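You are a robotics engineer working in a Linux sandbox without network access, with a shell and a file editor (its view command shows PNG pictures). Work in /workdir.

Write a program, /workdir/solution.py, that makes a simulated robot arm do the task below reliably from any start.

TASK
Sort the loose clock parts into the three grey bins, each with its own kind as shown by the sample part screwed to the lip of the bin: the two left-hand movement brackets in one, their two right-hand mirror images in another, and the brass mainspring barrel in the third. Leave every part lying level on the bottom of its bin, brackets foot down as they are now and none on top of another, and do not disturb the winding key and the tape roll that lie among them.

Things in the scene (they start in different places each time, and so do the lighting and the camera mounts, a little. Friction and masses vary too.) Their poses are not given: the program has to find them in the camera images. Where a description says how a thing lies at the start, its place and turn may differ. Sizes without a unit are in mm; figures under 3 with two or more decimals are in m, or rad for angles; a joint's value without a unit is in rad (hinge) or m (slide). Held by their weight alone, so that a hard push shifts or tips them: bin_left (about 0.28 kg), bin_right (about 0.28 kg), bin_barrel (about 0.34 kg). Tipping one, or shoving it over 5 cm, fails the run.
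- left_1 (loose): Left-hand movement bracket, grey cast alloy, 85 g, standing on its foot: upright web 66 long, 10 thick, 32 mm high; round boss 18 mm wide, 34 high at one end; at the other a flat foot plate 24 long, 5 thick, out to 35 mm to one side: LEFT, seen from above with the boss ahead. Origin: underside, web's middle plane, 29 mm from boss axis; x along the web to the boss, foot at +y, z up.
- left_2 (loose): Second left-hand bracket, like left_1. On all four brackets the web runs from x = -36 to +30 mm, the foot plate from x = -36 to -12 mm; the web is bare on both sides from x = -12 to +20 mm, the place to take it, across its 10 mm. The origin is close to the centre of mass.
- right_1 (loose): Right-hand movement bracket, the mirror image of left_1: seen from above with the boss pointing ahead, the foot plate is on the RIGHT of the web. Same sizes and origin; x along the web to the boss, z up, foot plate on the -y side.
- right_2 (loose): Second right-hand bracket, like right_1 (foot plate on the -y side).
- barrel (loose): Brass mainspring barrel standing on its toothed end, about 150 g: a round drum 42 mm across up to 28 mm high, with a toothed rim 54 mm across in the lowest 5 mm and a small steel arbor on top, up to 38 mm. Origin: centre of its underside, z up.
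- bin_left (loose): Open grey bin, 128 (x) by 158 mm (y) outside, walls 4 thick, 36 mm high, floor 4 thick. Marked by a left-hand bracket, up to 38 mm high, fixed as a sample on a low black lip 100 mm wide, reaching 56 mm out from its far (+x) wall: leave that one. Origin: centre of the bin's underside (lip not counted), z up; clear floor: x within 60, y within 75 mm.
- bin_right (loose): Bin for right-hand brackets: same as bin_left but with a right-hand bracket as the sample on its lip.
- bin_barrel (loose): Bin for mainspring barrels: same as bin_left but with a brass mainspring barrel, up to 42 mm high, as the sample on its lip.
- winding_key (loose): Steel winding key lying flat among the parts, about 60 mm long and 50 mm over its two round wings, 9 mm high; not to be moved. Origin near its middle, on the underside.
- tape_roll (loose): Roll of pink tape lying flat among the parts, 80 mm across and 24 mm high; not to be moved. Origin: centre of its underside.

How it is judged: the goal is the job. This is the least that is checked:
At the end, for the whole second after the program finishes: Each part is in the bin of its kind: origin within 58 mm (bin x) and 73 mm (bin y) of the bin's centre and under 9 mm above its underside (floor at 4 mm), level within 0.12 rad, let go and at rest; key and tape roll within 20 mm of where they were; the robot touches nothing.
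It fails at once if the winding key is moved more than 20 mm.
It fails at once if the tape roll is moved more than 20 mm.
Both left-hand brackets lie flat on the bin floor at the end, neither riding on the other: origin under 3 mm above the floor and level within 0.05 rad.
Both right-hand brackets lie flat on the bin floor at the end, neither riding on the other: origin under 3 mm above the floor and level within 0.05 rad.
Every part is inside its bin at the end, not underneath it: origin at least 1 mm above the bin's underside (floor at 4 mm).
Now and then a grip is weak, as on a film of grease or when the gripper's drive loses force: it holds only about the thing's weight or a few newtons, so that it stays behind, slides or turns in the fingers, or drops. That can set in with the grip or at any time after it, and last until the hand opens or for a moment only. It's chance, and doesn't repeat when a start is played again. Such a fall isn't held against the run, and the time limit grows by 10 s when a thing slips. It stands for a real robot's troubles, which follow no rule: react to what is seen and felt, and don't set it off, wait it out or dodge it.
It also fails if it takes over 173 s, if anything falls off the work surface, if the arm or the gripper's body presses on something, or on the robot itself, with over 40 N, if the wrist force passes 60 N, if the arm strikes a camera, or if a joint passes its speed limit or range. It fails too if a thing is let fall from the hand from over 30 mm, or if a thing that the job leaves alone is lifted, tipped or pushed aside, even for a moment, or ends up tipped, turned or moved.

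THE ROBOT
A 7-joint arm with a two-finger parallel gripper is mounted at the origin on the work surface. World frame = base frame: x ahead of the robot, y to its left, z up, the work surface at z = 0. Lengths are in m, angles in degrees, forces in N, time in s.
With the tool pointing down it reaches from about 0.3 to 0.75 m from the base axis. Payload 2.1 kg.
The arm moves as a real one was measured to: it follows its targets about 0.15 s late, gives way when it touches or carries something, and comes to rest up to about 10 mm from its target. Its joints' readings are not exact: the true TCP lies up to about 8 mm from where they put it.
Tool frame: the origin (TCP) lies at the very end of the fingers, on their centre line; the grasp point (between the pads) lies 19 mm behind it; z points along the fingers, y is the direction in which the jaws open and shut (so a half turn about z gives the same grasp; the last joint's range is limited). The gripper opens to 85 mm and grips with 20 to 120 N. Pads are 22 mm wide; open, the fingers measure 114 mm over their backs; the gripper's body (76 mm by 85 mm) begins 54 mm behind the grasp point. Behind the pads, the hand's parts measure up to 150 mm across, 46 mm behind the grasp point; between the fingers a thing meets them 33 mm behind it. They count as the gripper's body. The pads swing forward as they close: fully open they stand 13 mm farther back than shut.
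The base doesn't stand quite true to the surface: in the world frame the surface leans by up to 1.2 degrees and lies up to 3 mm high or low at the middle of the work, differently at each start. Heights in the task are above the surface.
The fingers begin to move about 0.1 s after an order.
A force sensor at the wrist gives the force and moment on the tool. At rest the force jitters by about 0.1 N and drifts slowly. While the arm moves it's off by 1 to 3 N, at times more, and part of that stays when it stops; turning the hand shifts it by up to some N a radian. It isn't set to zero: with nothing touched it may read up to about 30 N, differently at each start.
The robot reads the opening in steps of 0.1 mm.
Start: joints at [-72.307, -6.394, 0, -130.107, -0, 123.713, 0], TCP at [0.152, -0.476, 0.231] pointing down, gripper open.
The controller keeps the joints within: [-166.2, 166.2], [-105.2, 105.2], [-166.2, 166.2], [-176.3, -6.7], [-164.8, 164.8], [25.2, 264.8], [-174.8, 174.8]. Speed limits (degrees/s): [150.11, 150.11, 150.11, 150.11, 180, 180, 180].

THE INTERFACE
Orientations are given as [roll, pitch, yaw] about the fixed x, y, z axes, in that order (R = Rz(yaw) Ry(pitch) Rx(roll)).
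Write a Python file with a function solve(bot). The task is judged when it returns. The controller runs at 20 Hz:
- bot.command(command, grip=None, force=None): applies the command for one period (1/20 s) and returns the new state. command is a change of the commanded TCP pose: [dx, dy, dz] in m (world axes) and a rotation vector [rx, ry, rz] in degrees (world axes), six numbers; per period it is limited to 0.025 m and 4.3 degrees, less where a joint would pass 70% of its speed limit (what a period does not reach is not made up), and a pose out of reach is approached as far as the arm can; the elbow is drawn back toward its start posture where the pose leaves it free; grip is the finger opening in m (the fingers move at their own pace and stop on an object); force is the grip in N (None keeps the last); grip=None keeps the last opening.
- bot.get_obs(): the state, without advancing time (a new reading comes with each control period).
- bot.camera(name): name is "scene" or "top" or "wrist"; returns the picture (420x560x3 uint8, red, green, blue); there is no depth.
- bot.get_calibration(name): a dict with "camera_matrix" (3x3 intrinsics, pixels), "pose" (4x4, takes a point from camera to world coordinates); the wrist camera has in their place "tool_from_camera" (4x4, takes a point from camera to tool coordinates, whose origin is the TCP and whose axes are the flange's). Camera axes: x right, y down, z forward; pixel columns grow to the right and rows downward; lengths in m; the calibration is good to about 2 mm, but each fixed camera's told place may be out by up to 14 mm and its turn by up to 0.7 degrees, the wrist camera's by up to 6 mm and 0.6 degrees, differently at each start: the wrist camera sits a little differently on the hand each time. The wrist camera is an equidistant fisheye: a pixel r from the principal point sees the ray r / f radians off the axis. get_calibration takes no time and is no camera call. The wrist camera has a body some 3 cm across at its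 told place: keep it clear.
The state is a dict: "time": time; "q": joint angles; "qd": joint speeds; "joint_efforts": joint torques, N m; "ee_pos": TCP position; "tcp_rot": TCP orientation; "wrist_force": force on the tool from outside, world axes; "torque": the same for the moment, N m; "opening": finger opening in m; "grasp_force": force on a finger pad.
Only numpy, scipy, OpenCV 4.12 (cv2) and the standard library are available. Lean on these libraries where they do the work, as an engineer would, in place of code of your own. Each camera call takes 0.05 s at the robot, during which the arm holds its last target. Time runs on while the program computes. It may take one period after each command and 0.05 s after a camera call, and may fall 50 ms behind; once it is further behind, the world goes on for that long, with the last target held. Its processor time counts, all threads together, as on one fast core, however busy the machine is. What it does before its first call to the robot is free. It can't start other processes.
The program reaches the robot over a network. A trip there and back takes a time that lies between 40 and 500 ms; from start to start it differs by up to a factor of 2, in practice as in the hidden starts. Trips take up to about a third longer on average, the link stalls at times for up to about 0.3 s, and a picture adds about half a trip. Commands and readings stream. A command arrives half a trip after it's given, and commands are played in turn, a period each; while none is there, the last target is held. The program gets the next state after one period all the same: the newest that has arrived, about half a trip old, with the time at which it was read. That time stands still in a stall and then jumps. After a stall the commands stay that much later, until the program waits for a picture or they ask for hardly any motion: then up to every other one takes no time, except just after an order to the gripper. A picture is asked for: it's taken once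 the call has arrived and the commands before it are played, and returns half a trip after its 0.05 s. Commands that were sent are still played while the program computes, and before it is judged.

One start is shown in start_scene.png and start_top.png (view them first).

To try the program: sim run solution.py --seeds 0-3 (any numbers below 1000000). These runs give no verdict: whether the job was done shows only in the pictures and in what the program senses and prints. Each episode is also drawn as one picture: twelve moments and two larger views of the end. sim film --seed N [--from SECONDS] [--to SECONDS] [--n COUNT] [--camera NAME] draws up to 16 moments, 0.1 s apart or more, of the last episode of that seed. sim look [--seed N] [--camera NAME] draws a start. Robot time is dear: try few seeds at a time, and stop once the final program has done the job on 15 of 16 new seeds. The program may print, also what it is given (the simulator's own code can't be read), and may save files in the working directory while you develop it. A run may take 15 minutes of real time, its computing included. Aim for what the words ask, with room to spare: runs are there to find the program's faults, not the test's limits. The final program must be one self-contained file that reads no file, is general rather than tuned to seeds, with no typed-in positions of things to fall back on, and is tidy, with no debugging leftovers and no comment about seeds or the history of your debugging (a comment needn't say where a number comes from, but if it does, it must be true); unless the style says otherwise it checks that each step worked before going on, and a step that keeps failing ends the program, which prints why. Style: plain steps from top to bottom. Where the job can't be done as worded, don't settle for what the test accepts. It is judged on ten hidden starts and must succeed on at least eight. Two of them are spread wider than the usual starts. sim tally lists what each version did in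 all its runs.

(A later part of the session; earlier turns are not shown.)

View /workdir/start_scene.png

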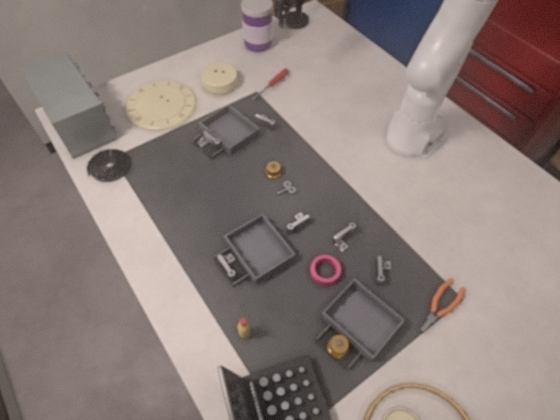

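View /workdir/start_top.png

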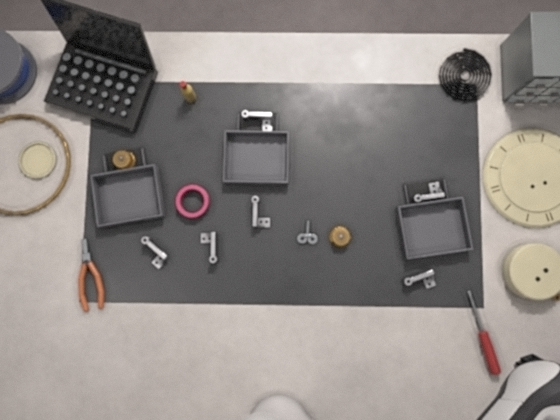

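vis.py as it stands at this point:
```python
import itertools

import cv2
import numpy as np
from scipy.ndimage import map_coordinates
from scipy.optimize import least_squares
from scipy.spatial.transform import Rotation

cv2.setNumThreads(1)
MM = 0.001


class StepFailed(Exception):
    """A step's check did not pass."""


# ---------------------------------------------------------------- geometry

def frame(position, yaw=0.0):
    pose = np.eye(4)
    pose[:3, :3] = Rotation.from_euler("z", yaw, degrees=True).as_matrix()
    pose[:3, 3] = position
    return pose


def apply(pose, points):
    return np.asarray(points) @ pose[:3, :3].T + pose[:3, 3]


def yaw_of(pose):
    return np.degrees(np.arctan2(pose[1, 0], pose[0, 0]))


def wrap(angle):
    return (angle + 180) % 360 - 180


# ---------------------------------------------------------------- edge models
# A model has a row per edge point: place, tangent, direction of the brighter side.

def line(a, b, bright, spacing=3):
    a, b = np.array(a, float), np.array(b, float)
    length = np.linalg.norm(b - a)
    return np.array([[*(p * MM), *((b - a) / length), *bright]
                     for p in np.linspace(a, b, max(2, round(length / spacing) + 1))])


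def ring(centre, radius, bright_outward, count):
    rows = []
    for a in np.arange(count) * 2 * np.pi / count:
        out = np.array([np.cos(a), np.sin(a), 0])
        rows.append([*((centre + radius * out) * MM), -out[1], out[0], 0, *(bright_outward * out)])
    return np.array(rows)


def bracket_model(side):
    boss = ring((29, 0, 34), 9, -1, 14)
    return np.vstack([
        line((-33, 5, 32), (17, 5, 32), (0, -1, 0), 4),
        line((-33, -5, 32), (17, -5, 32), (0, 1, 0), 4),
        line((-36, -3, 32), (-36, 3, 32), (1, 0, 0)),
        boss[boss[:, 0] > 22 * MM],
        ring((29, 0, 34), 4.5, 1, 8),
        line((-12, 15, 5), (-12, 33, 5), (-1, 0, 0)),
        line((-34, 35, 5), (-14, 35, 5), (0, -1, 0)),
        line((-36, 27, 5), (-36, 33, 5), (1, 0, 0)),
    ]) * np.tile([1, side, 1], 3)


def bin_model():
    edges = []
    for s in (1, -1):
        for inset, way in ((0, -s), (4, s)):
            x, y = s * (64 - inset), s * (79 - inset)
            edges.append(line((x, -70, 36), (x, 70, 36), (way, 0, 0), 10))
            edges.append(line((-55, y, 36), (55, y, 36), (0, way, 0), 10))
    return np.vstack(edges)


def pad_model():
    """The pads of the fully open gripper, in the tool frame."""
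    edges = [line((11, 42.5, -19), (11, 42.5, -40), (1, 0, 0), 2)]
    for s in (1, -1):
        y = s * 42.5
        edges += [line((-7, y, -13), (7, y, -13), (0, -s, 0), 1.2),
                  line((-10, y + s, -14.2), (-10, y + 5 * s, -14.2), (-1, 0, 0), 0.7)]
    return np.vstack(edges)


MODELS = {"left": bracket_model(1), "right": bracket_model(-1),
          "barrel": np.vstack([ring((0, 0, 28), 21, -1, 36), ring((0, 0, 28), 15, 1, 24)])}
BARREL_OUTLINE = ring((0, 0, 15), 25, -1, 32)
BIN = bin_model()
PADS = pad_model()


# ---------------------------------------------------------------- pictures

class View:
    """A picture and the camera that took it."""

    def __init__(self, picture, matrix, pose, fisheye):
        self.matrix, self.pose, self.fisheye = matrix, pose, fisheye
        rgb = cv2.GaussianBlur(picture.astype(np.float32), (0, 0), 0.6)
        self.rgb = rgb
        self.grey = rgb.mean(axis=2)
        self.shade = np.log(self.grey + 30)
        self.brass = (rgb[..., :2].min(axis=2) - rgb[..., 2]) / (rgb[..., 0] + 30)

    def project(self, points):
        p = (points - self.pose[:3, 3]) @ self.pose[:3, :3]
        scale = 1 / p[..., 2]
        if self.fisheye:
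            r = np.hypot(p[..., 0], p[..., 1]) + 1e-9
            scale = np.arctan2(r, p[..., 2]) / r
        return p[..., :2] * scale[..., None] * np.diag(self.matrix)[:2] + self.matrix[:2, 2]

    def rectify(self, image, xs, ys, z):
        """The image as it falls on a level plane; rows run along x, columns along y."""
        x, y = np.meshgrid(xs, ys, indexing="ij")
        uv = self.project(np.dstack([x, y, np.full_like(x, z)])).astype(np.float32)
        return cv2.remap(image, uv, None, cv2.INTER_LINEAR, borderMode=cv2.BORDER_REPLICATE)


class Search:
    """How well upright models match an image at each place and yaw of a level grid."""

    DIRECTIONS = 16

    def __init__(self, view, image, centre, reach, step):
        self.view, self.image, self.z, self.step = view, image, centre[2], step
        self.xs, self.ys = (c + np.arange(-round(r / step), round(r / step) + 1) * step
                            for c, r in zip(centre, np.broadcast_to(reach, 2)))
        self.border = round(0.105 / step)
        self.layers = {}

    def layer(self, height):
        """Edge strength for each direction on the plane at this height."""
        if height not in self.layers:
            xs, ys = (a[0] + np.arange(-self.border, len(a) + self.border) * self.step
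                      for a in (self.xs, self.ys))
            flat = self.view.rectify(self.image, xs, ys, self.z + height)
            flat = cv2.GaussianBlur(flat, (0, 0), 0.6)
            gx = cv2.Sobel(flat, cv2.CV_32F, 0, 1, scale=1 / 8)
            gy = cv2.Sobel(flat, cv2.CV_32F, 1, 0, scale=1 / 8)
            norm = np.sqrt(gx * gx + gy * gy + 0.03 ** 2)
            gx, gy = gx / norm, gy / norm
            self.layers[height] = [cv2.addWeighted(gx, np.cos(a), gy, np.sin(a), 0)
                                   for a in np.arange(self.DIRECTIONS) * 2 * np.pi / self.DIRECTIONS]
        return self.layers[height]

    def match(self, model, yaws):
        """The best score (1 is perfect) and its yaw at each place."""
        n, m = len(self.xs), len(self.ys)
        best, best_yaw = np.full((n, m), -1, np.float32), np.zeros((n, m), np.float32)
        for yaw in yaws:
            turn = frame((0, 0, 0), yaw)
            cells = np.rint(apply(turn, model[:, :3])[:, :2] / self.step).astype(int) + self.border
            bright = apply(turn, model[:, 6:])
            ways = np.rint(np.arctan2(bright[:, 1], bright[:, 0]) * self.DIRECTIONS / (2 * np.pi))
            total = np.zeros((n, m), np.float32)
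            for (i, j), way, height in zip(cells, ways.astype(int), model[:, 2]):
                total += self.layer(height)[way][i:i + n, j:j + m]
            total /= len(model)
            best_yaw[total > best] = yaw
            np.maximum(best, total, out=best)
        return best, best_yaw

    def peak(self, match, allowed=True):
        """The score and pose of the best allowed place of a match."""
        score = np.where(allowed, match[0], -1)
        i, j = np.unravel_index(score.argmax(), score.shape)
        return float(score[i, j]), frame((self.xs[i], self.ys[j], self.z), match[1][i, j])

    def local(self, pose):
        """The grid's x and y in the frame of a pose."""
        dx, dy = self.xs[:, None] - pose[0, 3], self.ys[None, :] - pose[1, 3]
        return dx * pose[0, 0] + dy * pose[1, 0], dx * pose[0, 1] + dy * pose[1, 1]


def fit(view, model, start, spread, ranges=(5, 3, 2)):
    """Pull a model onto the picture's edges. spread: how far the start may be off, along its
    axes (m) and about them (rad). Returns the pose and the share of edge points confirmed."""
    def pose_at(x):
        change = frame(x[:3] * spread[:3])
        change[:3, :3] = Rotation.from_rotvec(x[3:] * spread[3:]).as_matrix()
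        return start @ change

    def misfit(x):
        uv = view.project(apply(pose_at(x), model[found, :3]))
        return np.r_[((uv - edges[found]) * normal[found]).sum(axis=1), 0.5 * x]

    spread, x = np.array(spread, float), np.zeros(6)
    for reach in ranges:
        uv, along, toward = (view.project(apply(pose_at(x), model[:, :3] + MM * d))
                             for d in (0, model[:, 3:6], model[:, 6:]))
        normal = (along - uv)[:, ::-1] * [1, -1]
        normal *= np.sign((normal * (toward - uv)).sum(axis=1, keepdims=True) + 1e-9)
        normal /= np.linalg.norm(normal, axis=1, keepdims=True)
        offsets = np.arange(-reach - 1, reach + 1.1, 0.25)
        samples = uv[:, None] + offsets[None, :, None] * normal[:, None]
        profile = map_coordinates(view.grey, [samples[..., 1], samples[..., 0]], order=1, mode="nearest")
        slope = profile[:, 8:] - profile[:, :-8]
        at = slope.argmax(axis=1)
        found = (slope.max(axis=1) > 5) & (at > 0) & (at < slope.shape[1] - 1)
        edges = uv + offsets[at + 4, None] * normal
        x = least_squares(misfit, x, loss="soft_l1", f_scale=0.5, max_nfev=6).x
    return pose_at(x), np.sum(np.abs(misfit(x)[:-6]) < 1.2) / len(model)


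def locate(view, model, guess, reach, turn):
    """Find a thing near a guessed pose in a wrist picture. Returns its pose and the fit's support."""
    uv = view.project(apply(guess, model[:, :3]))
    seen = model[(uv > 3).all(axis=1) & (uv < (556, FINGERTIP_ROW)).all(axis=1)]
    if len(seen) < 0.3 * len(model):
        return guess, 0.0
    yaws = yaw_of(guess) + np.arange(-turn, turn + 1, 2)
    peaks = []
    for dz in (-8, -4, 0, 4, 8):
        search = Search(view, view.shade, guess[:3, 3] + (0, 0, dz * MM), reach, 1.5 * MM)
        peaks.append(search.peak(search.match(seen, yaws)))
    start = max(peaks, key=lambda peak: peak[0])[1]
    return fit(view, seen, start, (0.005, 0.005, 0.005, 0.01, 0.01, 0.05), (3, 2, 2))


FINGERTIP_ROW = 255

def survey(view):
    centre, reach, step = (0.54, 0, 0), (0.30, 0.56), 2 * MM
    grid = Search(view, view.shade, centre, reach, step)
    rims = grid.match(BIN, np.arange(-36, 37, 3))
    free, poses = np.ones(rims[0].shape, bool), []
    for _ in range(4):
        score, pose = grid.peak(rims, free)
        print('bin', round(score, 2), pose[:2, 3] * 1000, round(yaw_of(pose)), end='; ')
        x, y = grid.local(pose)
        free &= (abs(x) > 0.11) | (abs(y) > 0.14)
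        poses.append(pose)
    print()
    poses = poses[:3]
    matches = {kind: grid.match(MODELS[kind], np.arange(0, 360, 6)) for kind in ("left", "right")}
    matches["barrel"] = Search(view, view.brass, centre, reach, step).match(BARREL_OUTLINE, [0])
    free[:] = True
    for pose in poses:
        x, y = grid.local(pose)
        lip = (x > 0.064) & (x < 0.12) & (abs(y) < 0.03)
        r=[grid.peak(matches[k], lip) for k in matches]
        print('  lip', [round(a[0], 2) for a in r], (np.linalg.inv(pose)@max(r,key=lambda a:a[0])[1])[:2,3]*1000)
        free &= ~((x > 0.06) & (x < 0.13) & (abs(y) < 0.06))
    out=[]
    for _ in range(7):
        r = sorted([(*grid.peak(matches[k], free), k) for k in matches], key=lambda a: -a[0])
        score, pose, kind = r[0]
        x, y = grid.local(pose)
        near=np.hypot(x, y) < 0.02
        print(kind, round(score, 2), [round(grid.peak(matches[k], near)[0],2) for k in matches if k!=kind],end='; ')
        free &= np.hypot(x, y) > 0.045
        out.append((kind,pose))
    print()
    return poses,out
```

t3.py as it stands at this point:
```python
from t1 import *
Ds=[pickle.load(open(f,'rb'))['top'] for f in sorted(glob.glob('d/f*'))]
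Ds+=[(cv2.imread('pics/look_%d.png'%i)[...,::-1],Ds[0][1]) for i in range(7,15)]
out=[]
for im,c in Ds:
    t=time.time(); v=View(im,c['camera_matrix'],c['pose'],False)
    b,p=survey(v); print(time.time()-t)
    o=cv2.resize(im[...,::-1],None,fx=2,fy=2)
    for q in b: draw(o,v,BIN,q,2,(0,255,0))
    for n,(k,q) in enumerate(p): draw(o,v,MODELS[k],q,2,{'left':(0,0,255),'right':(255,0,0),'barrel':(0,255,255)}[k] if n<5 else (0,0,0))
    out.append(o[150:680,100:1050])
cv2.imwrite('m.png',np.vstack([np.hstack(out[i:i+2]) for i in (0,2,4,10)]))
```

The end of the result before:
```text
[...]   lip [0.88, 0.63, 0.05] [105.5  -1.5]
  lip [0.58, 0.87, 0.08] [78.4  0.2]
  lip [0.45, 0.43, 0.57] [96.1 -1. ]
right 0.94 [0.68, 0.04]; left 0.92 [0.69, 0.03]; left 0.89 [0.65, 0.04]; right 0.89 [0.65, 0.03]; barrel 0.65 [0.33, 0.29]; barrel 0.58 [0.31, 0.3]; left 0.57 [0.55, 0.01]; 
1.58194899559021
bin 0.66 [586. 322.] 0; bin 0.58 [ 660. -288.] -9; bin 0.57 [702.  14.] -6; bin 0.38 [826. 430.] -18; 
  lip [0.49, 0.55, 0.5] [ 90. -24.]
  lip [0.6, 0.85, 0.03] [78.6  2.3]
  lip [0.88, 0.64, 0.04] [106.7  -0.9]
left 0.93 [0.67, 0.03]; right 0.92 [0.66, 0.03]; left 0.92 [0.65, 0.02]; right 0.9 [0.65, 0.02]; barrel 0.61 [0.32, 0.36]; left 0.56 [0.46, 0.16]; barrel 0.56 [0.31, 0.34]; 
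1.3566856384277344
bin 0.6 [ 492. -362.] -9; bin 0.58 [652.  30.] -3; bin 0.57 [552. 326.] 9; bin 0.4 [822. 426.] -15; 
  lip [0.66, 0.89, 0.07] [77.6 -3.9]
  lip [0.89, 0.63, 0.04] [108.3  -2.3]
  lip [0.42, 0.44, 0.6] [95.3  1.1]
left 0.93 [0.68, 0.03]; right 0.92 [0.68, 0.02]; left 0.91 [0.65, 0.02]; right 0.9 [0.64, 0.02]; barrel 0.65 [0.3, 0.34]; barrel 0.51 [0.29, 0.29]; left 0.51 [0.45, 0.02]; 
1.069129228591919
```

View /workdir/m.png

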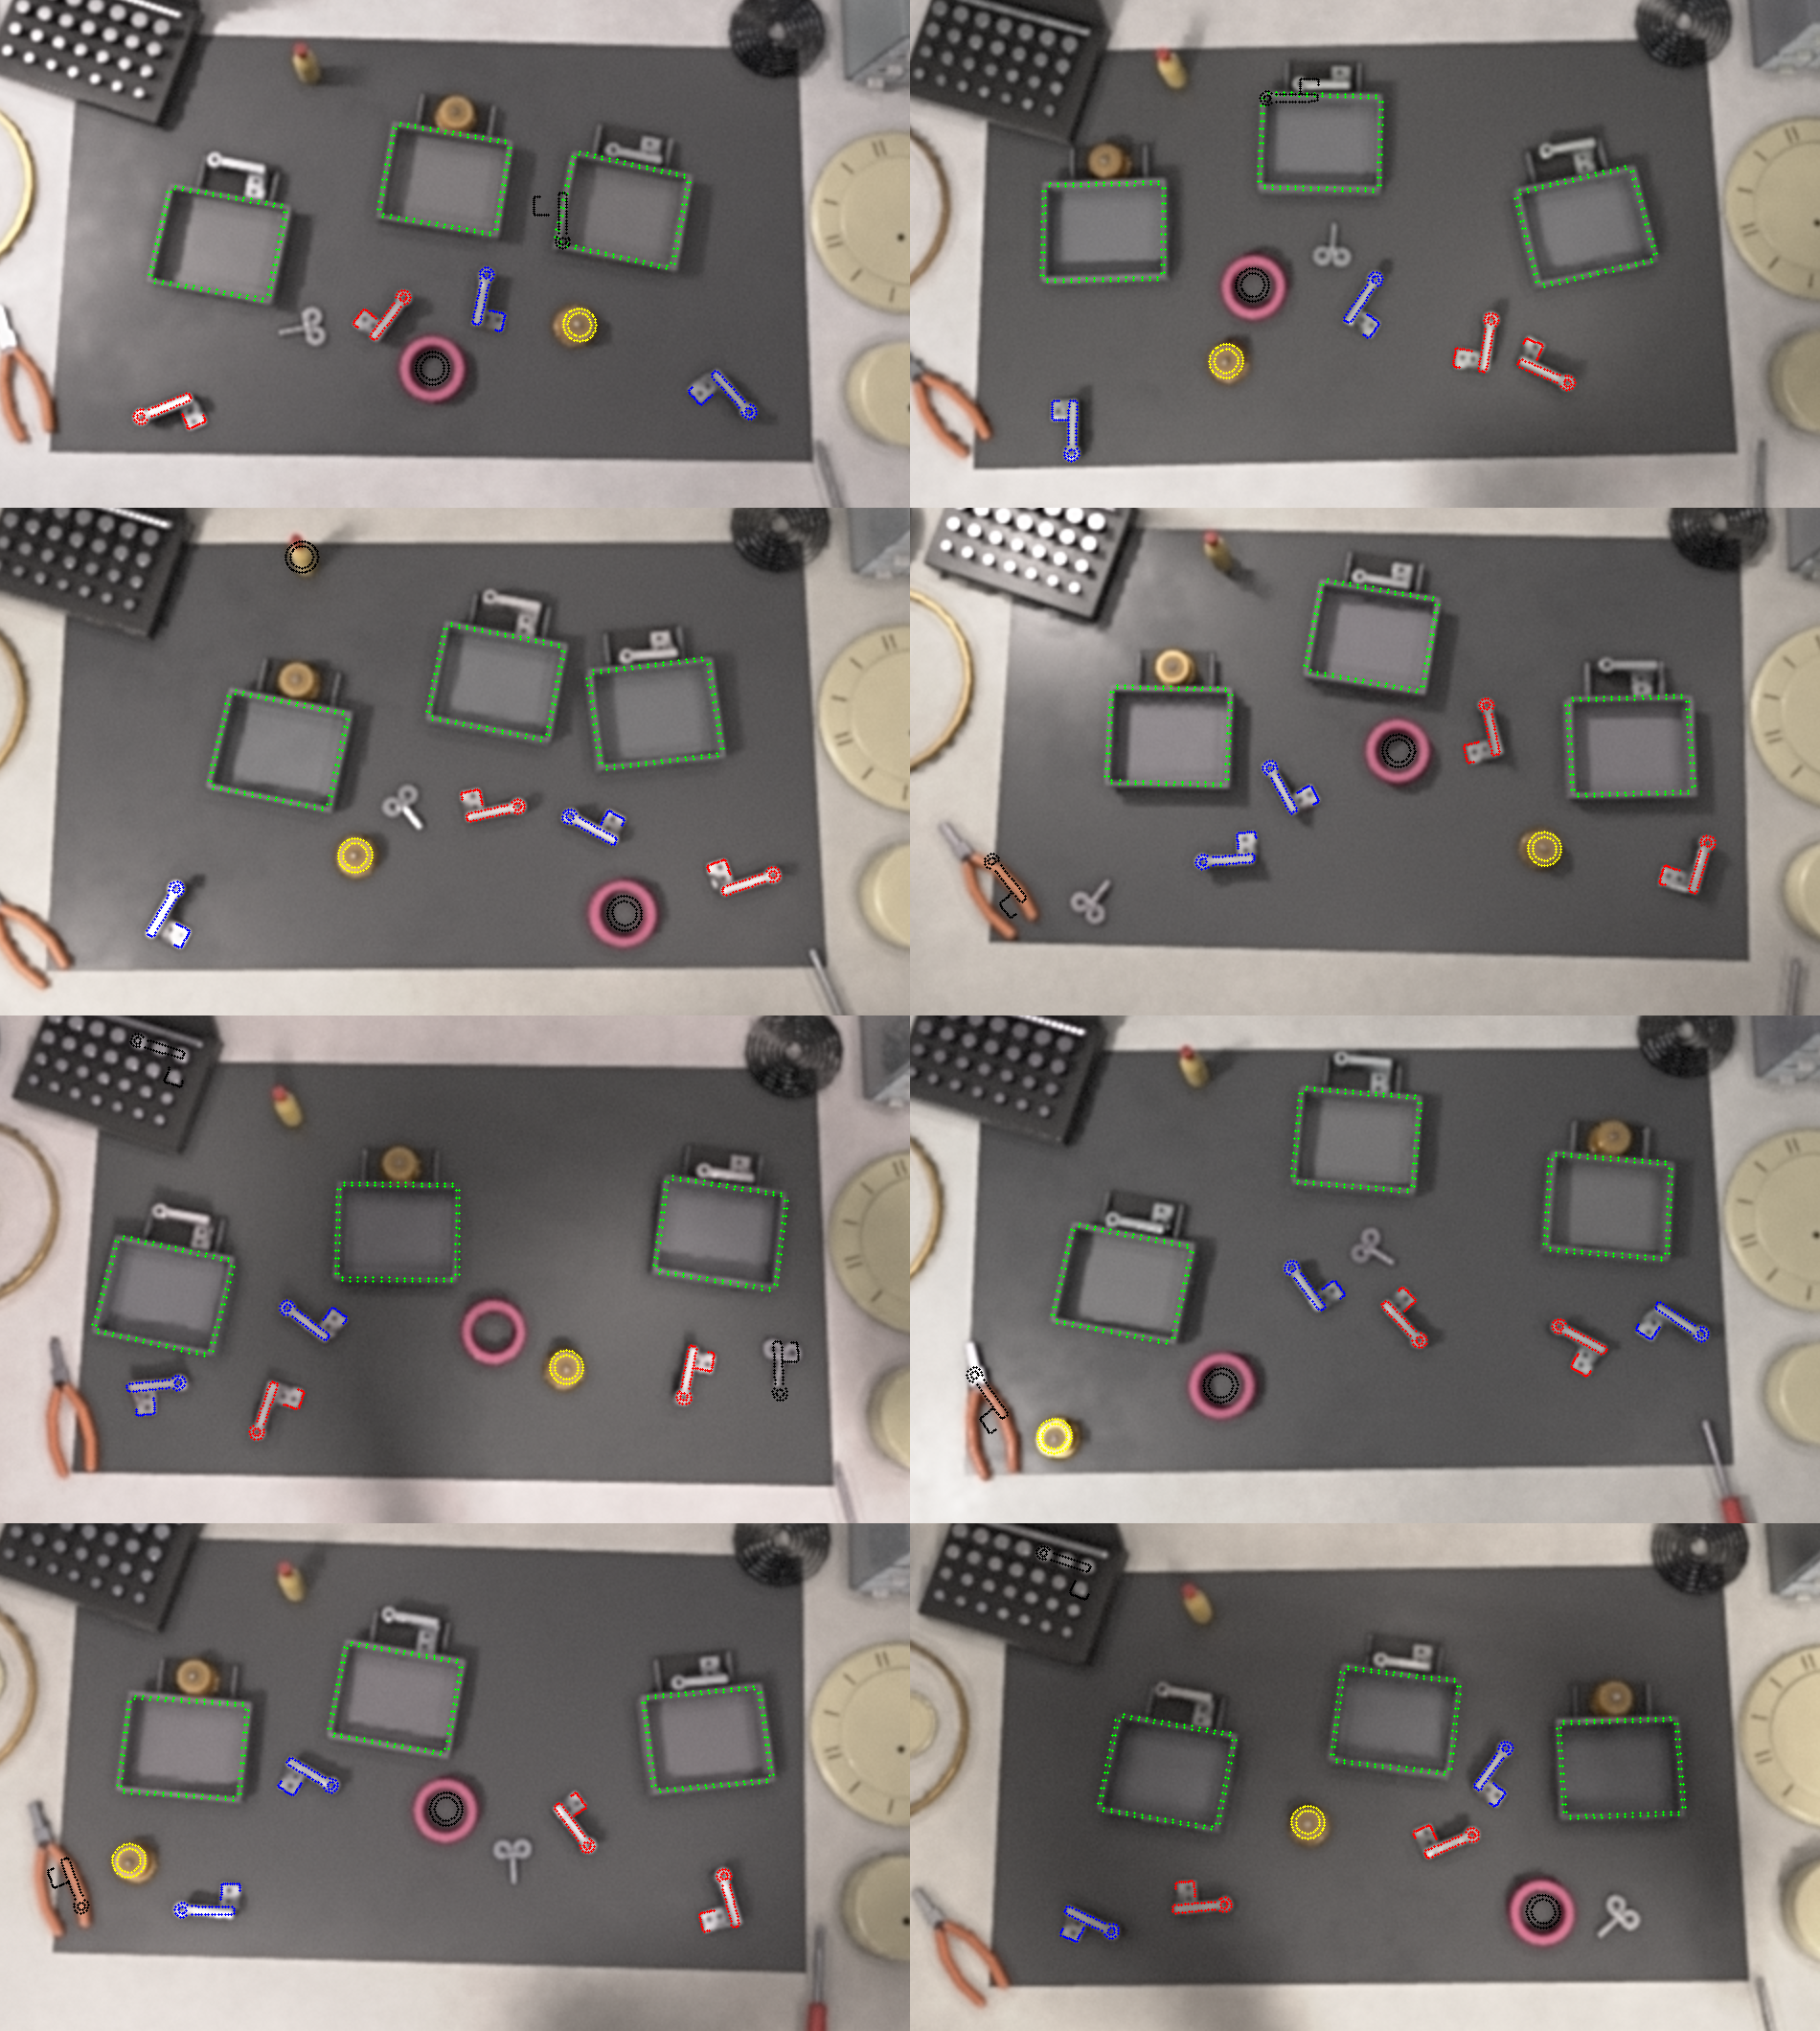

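```bash
cd /workdir; python3 - <<'E'
s=open('vis.py').read()
head=s[:s.index('def locate(')]
head='''"""Sort the clock parts into their bins.

The top camera finds the bins, their samples and the loose parts. The wrist camera, trued on
the gripper's own pads, measures each part and bin from close by. Parts are set down by touch
and looked at afterwards. Lengths are in m and yaws in degrees; the shapes are typed in mm.
"""
'''+head.replace("import itertools\n","import itertools\nfrom dataclasses import dataclass\n")
head=head.replace('''MM = 0.001
''','''
MM = 0.001
PERIOD = 0.05
KINDS = {"left": 2, "right": 2, "barrel": 1}
FOOT_SIDE = {"left": 1, "right": -1}
BIN_FLOOR = 4 * MM
PARK = np.array([0.15, -0.32, 0.13])   # over bare table, out of the top camera's way
LOOK_HEIGHT = 90 * MM                  # of the fingertips above the surface
LOOK_AHEAD = 30 * MM                   # keeps the fingers from hiding the part
CLEAR_HEIGHT = 52 * MM                 # fingertips just above parts and bins
GRIP_HEIGHT = 11 * MM                  # fingertips above the part's underside
CARRY_HEIGHT = 60 * MM                 # the part's underside above the surface
GRIP_FORCE = 60
WRIST_RANGE = 158                      # hand yaw either side of the arm's heading
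FINGERTIP_ROW = 255                    # the wrist picture is free of the gripper above this row
MAX_FAILURES = 6
''')
head=head.replace('''BARREL_OUTLINE = ring((0, 0, 15), 25, -1, 32)
''','')
head=head.replace('''def wrap(angle):
    return (angle + 180) % 360 - 180
''','''def wrap(angle):
    return (angle + 180) % 360 - 180


def heading(position):
    return np.degrees(np.arctan2(position[1], position[0]))


def wrist_yaw(yaw, position):
    """The same yaw, counted within half a turn of the arm's heading at this position."""
    return heading(position) + wrap(yaw - heading(position))


def patch(x0, x1, y0, y1):
    """Points that fill a level rectangle."""
    xs, ys = (np.linspace(a, b, int(abs(b - a) / 4) + 2) for a, b in ((x0, x1), (y0, y1)))
    return np.array(list(itertools.product(xs, ys, [0]))) * MM


def disc(x, radius):
    return np.array([(x + r * np.cos(a), r * np.sin(a), 0) for r in np.arange(radius, 0, -4)
                     for a in np.linspace(0, 2 * np.pi, int(1.6 * r) + 2)]) * MM


def finger_footprint(opening):
    y = opening / MM / 2
    return np.vstack([patch(-11, 11, y, y + 15), patch(-11, 11, -y - 15, -y)])


FOOTPRINTS = {kind: np.vstack([patch(-36, 24, -5, 5), disc(29, 9), patch(-36, -12, 5 * side, 35 * side)])
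              for kind, side in FOOT_SIDE.items()}
FOOTPRINTS["barrel"] = disc(0, 27)
''')
body='''def locate(view, model, guess, reach, turn):
    """Find a thing near a guessed pose in a wrist picture. Returns its pose and the fit's support."""
    uv = view.project(apply(guess, model[:, :3]))
    seen = model[(uv > 3).all(axis=1) & (uv < (556, FINGERTIP_ROW)).all(axis=1)]
    if len(seen) < 0.25 * len(model):
        return guess, 0.0
    yaws = yaw_of(guess) + np.arange(-turn, turn + 1, 2)
    peaks = []
    for dz in (-8, -4, 0, 4, 8):
        search = Search(view, view.shade, guess[:3, 3] + (0, 0, dz * MM), reach, 1.5 * MM)
        peaks.append(search.peak(search.match(seen, yaws)))
    start = max(peaks, key=lambda peak: peak[0])[1]
    return fit(view, seen, start, (0.005, 0.005, 0.005, 0.01, 0.01, 0.05), (3, 2, 2))


# ---------------------------------------------------------------- the overhead survey

@dataclass(eq=False)
class Part:
    kind: str
    mapped: np.ndarray          # pose on the top camera's map
    in_bin: np.ndarray = None   # pose in its bin's frame, once it has been seen lying there


class Table:
    """What the top camera shows: bins by kind, parts, and the room around things."""

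    def __init__(self, view):
        self.grid = grid = Search(view, view.shade, (0.54, 0, 0), (0.32, 0.56), 2 * MM)
        in_reach = np.hypot(*grid.local(np.eye(4))) < 0.80
        matches = {kind: grid.match(MODELS[kind], np.arange(0, 360, 6)) for kind in FOOT_SIDE}
        matches["barrel"] = self.match_barrel(view)
        self.bins = self.find_bins(matches, in_reach)
        self.parts = self.find_parts(matches, in_reach)
        self.clutter = self.find_clutter(view)

    def match_barrel(self, view):
        """A brass-coloured disc of the barrel's size with no brass around it."""
        brass = view.rectify(view.brass, self.grid.xs, self.grid.ys, 15 * MM)
        brass = (brass > np.median(brass) + 0.12).astype(np.float32)
        r = np.hypot(*np.mgrid[-20:21, -20:21]) * self.grid.step
        inner, outer = r < 23 * MM, (r > 32 * MM) & (r < 40 * MM)
        score = cv2.filter2D(brass, -1, inner / inner.sum() - outer / outer.sum())
        return score, np.zeros_like(score)

    def find_bins(self, matches, allowed):
        grid, poses, samples = self.grid, [], []
        rims = grid.match(BIN, np.arange(-45, 46, 3))
        for _ in KINDS:
            score, pose = grid.peak(rims, allowed)
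            if score < 0.3:
                raise StepFailed("the top camera shows fewer than three bins")
            x, y = grid.local(pose)
            allowed = allowed & ((abs(x) > 0.11) | (abs(y) > 0.14))
            lip = (x > 0.064) & (x < 0.12) & (abs(y) < 0.03)
            poses.append(pose)
            samples.append({kind: grid.peak(matches[kind], lip)[0] for kind in KINDS})
        kinds = max(itertools.permutations(KINDS),
                    key=lambda order: sum(sample[kind] for sample, kind in zip(samples, order)))
        if min(sample[kind] for sample, kind in zip(samples, kinds)) < 0.5:
            raise StepFailed("the samples on the bins cannot be made out")
        return dict(zip(kinds, poses))

    def find_parts(self, matches, allowed):
        for pose in self.bins.values():
            x, y = self.grid.local(pose)
            allowed = allowed & ~((x > 0.06) & (x < 0.125) & (abs(y) < 0.05))
        parts, wanted = [], dict(KINDS)
        while any(wanted.values()):
            score, pose, kind = max(((*self.grid.peak(matches[kind], allowed), kind)
                                     for kind in KINDS if wanted[kind]), key=lambda peak: peak[0])
            if score < 0.66:
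                break
            parts.append(Part(kind, pose))
            wanted[kind] -= 1
            x, y = self.grid.local(pose)
            allowed = allowed & ((abs(x) > 0.035) | (abs(y) > 0.016))
        return parts

    def find_clutter(self, view):
        """Where something stands out from the mat in colour or brightness, and the bins' walls."""
        rgb = view.rectify(view.rgb, self.grid.xs, self.grid.ys, 15 * MM)
        mat = cv2.medianBlur(rgb.astype(np.uint8), 61)
        clutter = (rgb > 1.25 * mat + 5).any(axis=2)
        for pose in self.bins.values():
            x, y = map(abs, self.grid.local(pose))
            clutter = np.where((x < 0.064) & (y < 0.079), clutter | (x > 0.058) | (y > 0.073), clutter)
        return clutter

    def room_around(self, part):
        """A function that gives the distance from map points to the nearest other thing."""
        own = np.hypot(*self.grid.local(part.mapped)) < 36 * MM
        room = distance_transform_edt(~self.clutter | own) * self.grid.step
        corner = self.grid.xs[0], self.grid.ys[0]
        return lambda points: map_coordinates(room, ((points[:, :2] - corner) / self.grid.step).T,
                                              order=1, mode="nearest")


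# ---------------------------------------------------------------- the arm

class Arm:
    """Moves the downward-pointing hand, trimming away the error with which the arm comes to rest."""

    def __init__(self, bot):
        self.bot, self.state = bot, bot.get_obs()
        self.position, self.yaw = np.array(self.state["ee_pos"]), self.state["tcp_rot"][2]
        self.trim = np.zeros(6)
        self.sent = self.position.copy(), self.attitude()
        self.held_width = None
        calibration = bot.get_calibration("wrist")
        self.lens, self.mount = calibration["camera_matrix"], calibration["tool_from_camera"]

    def attitude(self):
        return Rotation.from_euler("xyz", (180, 0, self.yaw), degrees=True)

    def pose(self):
        pose = frame(self.state["ee_pos"])
        pose[:3, :3] = Rotation.from_euler("xyz", self.state["tcp_rot"], degrees=True).as_matrix()
        return pose

    def error(self):
        pose = self.pose()
        turn = self.attitude() * Rotation.from_matrix(pose[:3, :3]).inv()
        return np.r_[self.position - pose[:3, 3], turn.as_rotvec(degrees=True)]

    def tick(self, trimmed=0, **gripper):
        """One control period; trimmed marks the axes whose error is being worked off."""
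        limit = np.repeat([20 * MM, 4], 3)
        self.trim = np.clip(self.trim + 0.1 * self.error() * trimmed, -limit, limit)
        position = self.position + self.trim[:3]
        attitude = Rotation.from_rotvec(self.trim[3:], degrees=True) * self.attitude()
        change = np.r_[position - self.sent[0], (attitude * self.sent[1].inv()).as_rotvec(degrees=True)]
        self.sent = position, attitude
        self.state = self.bot.command(change, **gripper)
        if self.held_width and self.state["opening"] < 0.5 * self.held_width:
            self.held_width = None
            raise StepFailed("the part slipped out of the fingers")

    def wait(self, seconds):
        for _ in range(round(seconds / PERIOD)):
            self.tick()

    def move(self, position, yaw=None):
        """A straight, smooth move, given up if the hand meets something."""
        start, start_yaw, trim = self.position, self.yaw, self.trim
        way = np.array(position) - start
        turn = 0 if yaw is None else yaw - start_yaw
        length = np.linalg.norm(way)
        seconds = max(length / 0.24, np.sqrt(length / 0.16), abs(turn) / 52,
                      abs(turn - heading(position) + heading(start)) / 70, 0.3)
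        fade = min(1, length / 0.2)
        force = self.state["wrist_force"]
        for s in (1 - np.cos(np.linspace(0, np.pi, int(seconds / PERIOD) + 2)[1:])) / 2:
            self.position, self.yaw = start + s * way, start_yaw + s * turn
            self.trim = trim * (1 - s * fade)
            self.tick()
            if np.linalg.norm(self.state["wrist_force"] - force) > 20:
                self.position = np.array(self.state["ee_pos"])
                raise StepFailed("the hand met something on its way")

    def travel(self, position, yaw):
        """A move that swings round the arm's base if the straight way passes too close to it."""
        way = np.linspace(self.position, position, 21)
        radii = np.hypot(way[:, 0], way[:, 1])
        i = radii.argmin()
        if radii[i] < 0.28 and 0 < i < 20:
            self.move(way[i] * (0.36 / radii[i], 0.36 / radii[i], 1), self.yaw + (yaw - self.yaw) * i / 20)
        self.move(position, yaw)

    def rise(self, z):
        if z > self.position[2]:
            self.move((*self.position[:2], z))

    def settle(self, tolerance=1.5 * MM):
        self.wait(0.3)
        for _ in range(40):
            error = self.error()
            if np.linalg.norm(error[:3]) < tolerance and np.abs(error[3:]).max() < 1:
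                return
            self.tick(trimmed=1)
        if np.linalg.norm(self.error()[:3]) > 5 * MM:
            raise StepFailed("the arm does not reach its target")

    def lower(self, z, threshold):
        """Go straight down to z. Returns True if it stopped on touching something."""
        force = self.state["wrist_force"][2]
        speed = 0
        for _ in range(120):
            left = self.state["ee_pos"][2] - z
            if self.state["wrist_force"][2] - force > threshold:
                self.position = np.r_[self.position[:2], self.state["ee_pos"][2]]
                return True
            if left < 2 * MM:
                return False
            speed = min(speed + 0.01, 0.06, max(0.012, 1.7 * left))
            self.position = self.position - (0, 0, speed * PERIOD)
            self.tick(trimmed=np.array([1, 1, 0, 1, 1, 1]))
        raise StepFailed("the hand does not get down")

    def open(self, opening, wait=True):
        self.held_width = None
        self.tick(grip=opening)
        for _ in range(30 if wait else 0):
            if abs(self.state["opening"] - opening) < 1.5 * MM:
                break
            self.tick()

    def close(self, width):
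        self.tick(grip=0, force=GRIP_FORCE)
        openings = []
        while len(openings) < 8 or (len(openings) < 30 and np.ptp(openings[-4:]) > 0.3 * MM):
            self.tick()
            openings.append(self.state["opening"])
        if abs(openings[-1] - width) > 3 * MM:
            raise StepFailed(f"the fingers closed to {openings[-1] / MM:.1f} mm, not {width / MM:.0f}")
        self.held_width = width

    def look(self):
        """A wrist picture, taken once the hand is still."""
        self.wait(0.3)
        for _ in range(20):
            if np.abs(self.state["qd"]).max() < 1:
                break
            self.tick()
        picture = self.bot.camera("wrist")
        self.state = self.bot.get_obs()
        return View(picture, self.lens, self.pose() @ self.mount, True)


# ---------------------------------------------------------------- planning

@dataclass
class Grip:
    width: float      # of the part between the pads
    approach: float   # opening on the way down
    release: float    # opening to let go
    along: float      # place on the part's x axis


GRIPS = {"left": Grip(10 * MM, 30 * MM, 22 * MM, 2 * MM), "right": Grip(10 * MM, 30 * MM, 22 * MM, 2 * MM),
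         "barrel": Grip(42 * MM, 62 * MM, 56 * MM, 0)}


def room_in_bin(points, others):
    """Distance from points in a bin's frame to its walls and to the parts that lie in it."""
    room = np.minimum(0.060 - abs(points[..., 0]), 0.075 - abs(points[..., 1]))
    for other in others:
        tree = KDTree(apply(other.in_bin, FOOTPRINTS[other.kind])[:, :2])
        room = np.minimum(room, tree.query(points[..., :2], distance_upper_bound=0.015)[0])
    return room


def plan_barrel(arm, table, part):
    """Jaws turned to where there is room; the barrel goes in the middle of its bin."""
    room, fingers = table.room_around(part), finger_footprint(GRIPS["barrel"].approach)
    at, bin_pose = part.mapped[:3, 3], table.bins["barrel"]
    yaw = max(heading(at) + np.arange(-100, 101, 10),
              key=lambda yaw: min(room(apply(frame(at, yaw), fingers)).min() / MM, 20) - 0.01 * abs(yaw - arm.yaw))
    return yaw - yaw_of(part.mapped), frame((0, 0, BIN_FLOOR), yaw_of(part.mapped) - yaw_of(bin_pose))


def plan_bracket(arm, table, part, others):
    """Side by side in the bin, feet outward, unless the other bracket or the wrist's range forbids."""
    grip, bin_pose = GRIPS[part.kind], table.bins[part.kind]
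    shape = np.vstack([FOOTPRINTS[part.kind][::2], finger_footprint(grip.release)[::2] + (grip.along, 0, 0)])
    places = np.array(list(itertools.product((-12, 0, 12), range(-46, 47, 4), [0]))) * MM
    at, options = part.mapped[:3, 3], []
    for yaw in range(-180, 180, 15):
        room = room_in_bin(places[:, None] + apply(frame((0, 0, 0), yaw), shape), others).min(axis=1)
        lane = (0, 22 * MM * FOOT_SIDE[part.kind] * (1 if abs(yaw) < 90 else -1), 0)
        costs = (-np.minimum(room / MM, 11) + 0.1 * np.linalg.norm(places - lane, axis=1) / MM
                 + 0.1 * abs(wrap(2 * yaw)) / 2)
        spot = frame(places[costs.argmin()] + (0, 0, BIN_FLOOR), yaw)
        for turn in (0, 180):
            take = wrist_yaw(yaw_of(part.mapped) + turn, at)
            put = wrist_yaw(yaw_of(bin_pose) + yaw + turn, bin_pose[:3, 3])
            if max(abs(take - heading(at)), abs(put - heading(bin_pose[:3, 3]))) < WRIST_RANGE:
                cost = costs.min() + 0.005 * (abs(take - arm.yaw) + 2 * abs(put - take))
                options.append((cost, room[costs.argmin()], turn, spot))
    _, room, turn, spot = min(options, key=lambda option: option[0])
    if room < 3 * MM:
        raise StepFailed(f"no room left in the {part.kind} bin")
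    return turn, spot


# ---------------------------------------------------------------- the steps

def survey(bot):
    for tries_left in (2, 1, 0):
        calibration = bot.get_calibration("top")
        try:
            return Table(View(bot.camera("top"), calibration["camera_matrix"], calibration["pose"], False))
        except StepFailed:
            if not tries_left:
                raise


def true_wrist_camera(arm):
    """Correct the wrist camera's told place by where it sees the open pads against the table."""
    for aside in (0, 0.04, -0.04):
        arm.move(PARK + (-abs(aside), aside, 0))
        view = arm.look()
        view.pose = arm.mount
        search = Search(view, view.shade, (0, 0, 0), 12 * MM, MM)
        start = search.peak(search.match(PADS[PADS[:, 5] == 0], [0]))[1]
        offset, support = fit(view, PADS, start, (0.005, 0.005, 0.005, 0, 0, 0.005), (6, 4, 2))
        if support > 0.75 and np.linalg.norm(offset[:3, 3]) < 12 * MM:
            arm.mount = np.linalg.inv(offset) @ arm.mount
            return
    raise StepFailed("the wrist camera cannot make out the gripper's pads")


def measure_part(arm, kind, guess, yaw):
    """Look at a part from close by; a second view from farther ahead if the first is unclear."""
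    for ahead in (LOOK_AHEAD, 2 * LOOK_AHEAD):
        arm.travel(apply(frame(guess[:3, 3], yaw), (ahead, 0, LOOK_HEIGHT)), yaw)
        view = arm.look()
        pose, support = locate(view, MODELS[kind], guess, 35 * MM, 0 if kind == "barrel" else 8)
        if support > 0.6:
            return pose, view
    raise StepFailed(f"no upright {kind} part where one was expected")


def measure_bin(view, guess):
    pose, support = locate(view, BIN, guess, 18 * MM, 4)
    if support < 0.5:
        raise StepFailed("the bin's rim cannot be made out")
    return pose


def check_seated(part, pose, bin_pose, others):
    """Record the part as sorted if it lies on its bin's floor, off the walls and other parts."""
    in_bin = np.linalg.inv(bin_pose) @ pose
    outline = apply(in_bin, FOOTPRINTS[part.kind])
    if (room_in_bin(outline, []).min() > -2 * MM and room_in_bin(outline, others).astype(float).min() > -2 * MM
            and abs(in_bin[2, 3] - BIN_FLOOR) < 8 * MM and in_bin[2, 2] > np.cos(0.07)):
        part.in_bin = in_bin
    return part.in_bin is not None


def hand_pose(part_pose, grip, turn):
    """Where the fingertips go, and the hand's yaw, to hold a part that stands at this pose."""
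    position = apply(frame(part_pose[:3, 3], yaw_of(part_pose)), (grip.along, 0, GRIP_HEIGHT))
    return position, wrist_yaw(yaw_of(part_pose) + turn, position)


def pick(arm, pose, grip, turn):
    position, yaw = hand_pose(pose, grip, turn)
    arm.move(position + (0, 0, CLEAR_HEIGHT - GRIP_HEIGHT), yaw)
    arm.settle(3 * MM)
    if arm.lower(position[2], 7):
        raise StepFailed("the fingers met something on the way down")
    arm.position = position
    arm.settle(2 * MM)
    arm.close(grip.width)
    arm.rise(position[2] + CARRY_HEIGHT)


def set_down(arm, pose, grip, turn):
    position, yaw = hand_pose(pose, grip, turn)
    arm.move((*position[:2], arm.position[2]), yaw)
    arm.settle(3 * MM)
    arm.lower(position[2] - 7 * MM, 4)
    if arm.state["ee_pos"][2] - position[2] > 25 * MM:
        raise StepFailed("the part met something well above the floor")
    arm.wait(0.2)
    arm.open(grip.release)
    arm.wait(0.1)
    arm.rise(position[2] + CLEAR_HEIGHT)


def sort_part(arm, table, part, shift):
    """Bring one part into its bin. shift, kept up to date here, leads from the map to the arm's frame."""
    grip = GRIPS[part.kind]
    others = [p for p in table.parts if p.kind == part.kind and p.in_bin is not None]
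    turn, spot = plan_barrel(arm, table, part) if part.kind == "barrel" else plan_bracket(arm, table, part, others)

    # Measure the part. One that has fallen into its own bin may lie well enough already.
    arm.open(grip.approach, wait=False)
    guess = frame(shift) @ part.mapped
    pose, view = measure_part(arm, part.kind, guess, hand_pose(guess, grip, turn)[1])
    shift[:] = pose[:3, 3] - part.mapped[:3, 3]
    bin_pose = frame(shift) @ table.bins[part.kind]
    if room_in_bin(apply(np.linalg.inv(bin_pose), pose[:3, 3]), []) > 0:
        bin_pose = measure_bin(view, bin_pose)
        if check_seated(part, pose, bin_pose, others):
            return

    # Pick it up, carry it over its place, measure the bin and set it down.
    pick(arm, pose, grip, turn)
    try:
        position, yaw = hand_pose(bin_pose @ spot, grip, turn)
        arm.travel(position + (0, 0, CARRY_HEIGHT), yaw)
        bin_pose = measure_bin(arm.look(), bin_pose)
        set_down(arm, bin_pose @ spot, grip, turn)
    except StepFailed:
        if arm.held_width:
            position, yaw = hand_pose(pose, grip, turn)
            arm.rise(position[2] + CARRY_HEIGHT + 10 * MM)
            arm.travel((*position[:2], arm.position[2]), yaw)
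            set_down(arm, pose, grip, turn)
        raise

    # See that it lies as it should.
    pose, view = measure_part(arm, part.kind, bin_pose @ spot, arm.yaw)
    if not check_seated(part, pose, measure_bin(view, bin_pose), others):
        raise StepFailed("the part does not lie flat and free in its bin")


def survey_again(bot, arm, old):
    """Clear the top camera's view and map the table anew; sorted parts that lie unmoved stay sorted."""
    if arm.held_width is None and arm.state["opening"] < 50 * MM:
        arm.open(arm.state["opening"] + 10 * MM)
    arm.rise(PARK[2])
    park = PARK * (1, 1 if arm.position[1] < 0 else -1, 1)
    arm.travel(park, heading(park) + np.clip(arm.yaw - heading(arm.position), -120, 120))
    arm.wait(0.3)
    table = survey(bot)
    for part, before in itertools.product(table.parts, old.parts):
        if part.kind == before.kind and before.in_bin is not None:
            outline = FOOTPRINTS[part.kind] * (part.kind != "barrel")
            moved = apply(part.mapped, outline) - apply(table.bins[part.kind] @ before.in_bin, outline)
            if np.abs(moved[:, :2]).max() < 10 * MM:
                part.in_bin = before.in_bin
    return table


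def solve(bot):
    arm, shift, failures = Arm(bot), np.zeros(3), 0
    try:
        table = survey(bot)
        true_wrist_camera(arm)
        while sum(part.in_bin is not None for part in table.parts) < sum(KINDS.values()):
            try:
                loose = [part for part in table.parts if part.in_bin is None]
                if not loose:
                    raise StepFailed("a part is not to be seen standing anywhere")
                part = min(loose, key=lambda part: np.linalg.norm(part.mapped[:3, 3] - arm.position))
                sort_part(arm, table, part, shift)
                print(f"{arm.state['time']:5.1f} s  {part.kind} part lies in its bin")
            except StepFailed as why:
                print(f"{arm.state['time']:5.1f} s  {why}")
                failures += 1
                if failures == MAX_FAILURES:
                    raise StepFailed("too many steps have failed") from why
                table = survey_again(bot, arm, table)
        print("All parts are sorted.")
    except StepFailed as why:
        print(f"Stopped: {why}.")
'''
head=head.replace("from scipy.ndimage import map_coordinates","from scipy.ndimage import distance_transform_edt, map_coordinates").replace("from scipy.spatial.transform","from scipy.spatial import KDTree\nfrom scipy.spatial.transform")
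open('solution.py','w').write(head+body)
E
cat > hooks.py <<'E'

# ---- development hooks
import pickle, os, time as _t
np.set_printoptions(precision=1, suppress=True, linewidth=200)
_LOG=dict(states=[],fits=[],tops=[]); _B=[None]
def _now(): return _B[0].get_obs()['time']
_locate=locate
def locate(view,model,guess,reach,turn):
    p,s=_locate(view,model,guess,reach,turn)
    k='bin' if model is BIN else [k for k in MODELS if MODELS[k] is model][0]
    print('   %.1f loc %s s=%.2f'%(_now(),k,s),p[:3,3]*1e3,'d',(p-guess)[:3,3]*1e3,'dyaw %.1f'%wrap(yaw_of(p)-yaw_of(guess)),'tilt',np.degrees(p[:2,2]))
    _LOG['fits'].append((k,_LOG['pic'],view.matrix,view.pose,guess,p,s,_now())); return p,s
_cs=check_seated
def check_seated(part,pose,bin_pose,others):
    r=_cs(part,pose,bin_pose,others); q=np.linalg.inv(bin_pose)@pose
    print('   seated',r,q[:3,3]*1e3,'yaw %.1f'%yaw_of(q),'tilt',np.degrees(q[:2,2]),'room %.1f'%(1e3*room_in_bin(apply(q,FOOTPRINTS[part.kind]),others).min())); return r
_lower=Arm.lower
def _l(self,z,th):
    r=_lower(self,z,th); print('   %.1f lower touch=%s above=%.1f'%(_now(),r,1e3*(self.state['ee_pos'][2]-z)),'err',self.error()*[1e3,1e3,1e3,1,1,1]); return r
Arm.lower=_l
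class _Bot:
    def __init__(s,b): s.b=b
    def __getattr__(s,n): return getattr(s.b,n)
    def command(s,c,**k):
        o=s.b.command(c,**k); _LOG['states'].append((o,np.array(c),k)); return o
    def camera(s,n):
        im=s.b.camera(n); _LOG['pic']=im
        if n=='top': _LOG['tops'].append((im,s.b.get_calibration('top')))
        return im
_solve=solve
def solve(bot):
    _B[0]=bot
    try: _solve(_Bot(bot))
    finally:
        n='/workdir/d/r%d.pkl'%(abs(bot.get_calibration('top')['pose'][0,3])*1e6); print('log',n); pickle.dump(_LOG,open(n,'wb'))
E
cat > go.sh <<'E'
cd /workdir; cat solution.py hooks.py > dev.py; sim run dev.py --seeds $1
E
cat > t3.py <<'E'
from solution import *
import glob,pickle,time
Ds=[pickle.load(open(f,'rb'))['top'] for f in sorted(glob.glob('d/f*'))]
Ds+=[(cv2.imread('pics/look_%d.png'%i)[...,::-1],Ds[0][1]) for i in range(7,15)]
class A: yaw=0
out=[]
for im,c in Ds:
    t=time.time(); v=View(im,c['camera_matrix'],c['pose'],False); T=Table(v); t1=time.time()
    m=T.match_barrel(v); ok=np.ones(m[0].shape,bool); r=[]
    for i in range(3):
        s,p=T.grid.peak(m,ok); r.append(round(s,2)); ok&=np.hypot(*T.grid.local(p))>.04
    for p in T.parts: plan_barrel(A,T,p) if p.kind=='barrel' else plan_bracket(A,T,p,[])
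    print([p.kind for p in T.parts],list(T.bins),r,round(t1-t,2),round(time.time()-t1,2))
    out.append(T.clutter[::-1,::-1].astype(np.uint8)*255)
cv2.imwrite('m.png',np.vstack([np.hstack(out[i:i+3]) for i in (0,3,6,9)]))
E
python3 t3.py
```

View /workdir/m.png

```text
['barrel', 'left', 'right', 'left', 'right'] ['barrel', 'right', 'left'] [1.0, 0.99, 0.76] 1.43 0.08
['barrel', 'right', 'left', 'left', 'right'] ['barrel', 'left', 'right'] [1.0, 0.99, 0.81] 1.52 0.06
['barrel', 'left', 'left', 'right', 'right'] ['left', 'barrel', 'right'] [1.0, 0.99, 0.8] 1.39 0.08
['barrel', 'right', 'left', 'right', 'left'] ['left', 'right', 'barrel'] [0.99, 0.98, 0.59] 1.58 0.09
['barrel', 'right', 'left', 'left', 'right'] ['left', 'right', 'barrel'] [1.0, 1.0, 0.78] 1.62 0.06
['barrel', 'left', 'right', 'left', 'right'] ['right', 'left', 'barrel'] [0.99, 0.95, 0.76] 1.52 0.08
['barrel', 'left', 'left', 'right', 'right'] ['right', 'left', 'barrel'] [0.99, 0.97, 0.73] 1.56 0.09
['barrel', 'right', 'right', 'left', 'left'] ['barrel', 'left', 'right'] [1.0, 0.98, 0.7] 1.58 0.09
['barrel', 'left', 'left', 'right', 'right'] ['right', 'barrel', 'left'] [0.99, 0.96, 0.8] 1.51 0.08
['barrel', 'right', 'right', 'left', 'left'] ['barrel', 'right', 'left'] [1.0, 0.99, 0.76] 1.64 0.08
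['barrel', 'right', 'right', 'left', 'left'] ['right', 'barrel', 'left'] [0.99, 0.99, 0.72] 1.16 0.08
['barrel', 'right', 'left', 'left', 'right'] ['left', 'right', 'barrel'] [0.99, 0.95, 0.72] 1.4 0.08
['barrel', 'left', 'right', 'left', 'right'] ['barrel', 'right', 'left'] [1.0, 0.96, 0.79] 1.67 0.08
['left', 'barrel', 'right', 'left', 'right'] ['right', 'left', 'barrel'] [0.96, 0.92, 0.66] 1.62 0.07
```

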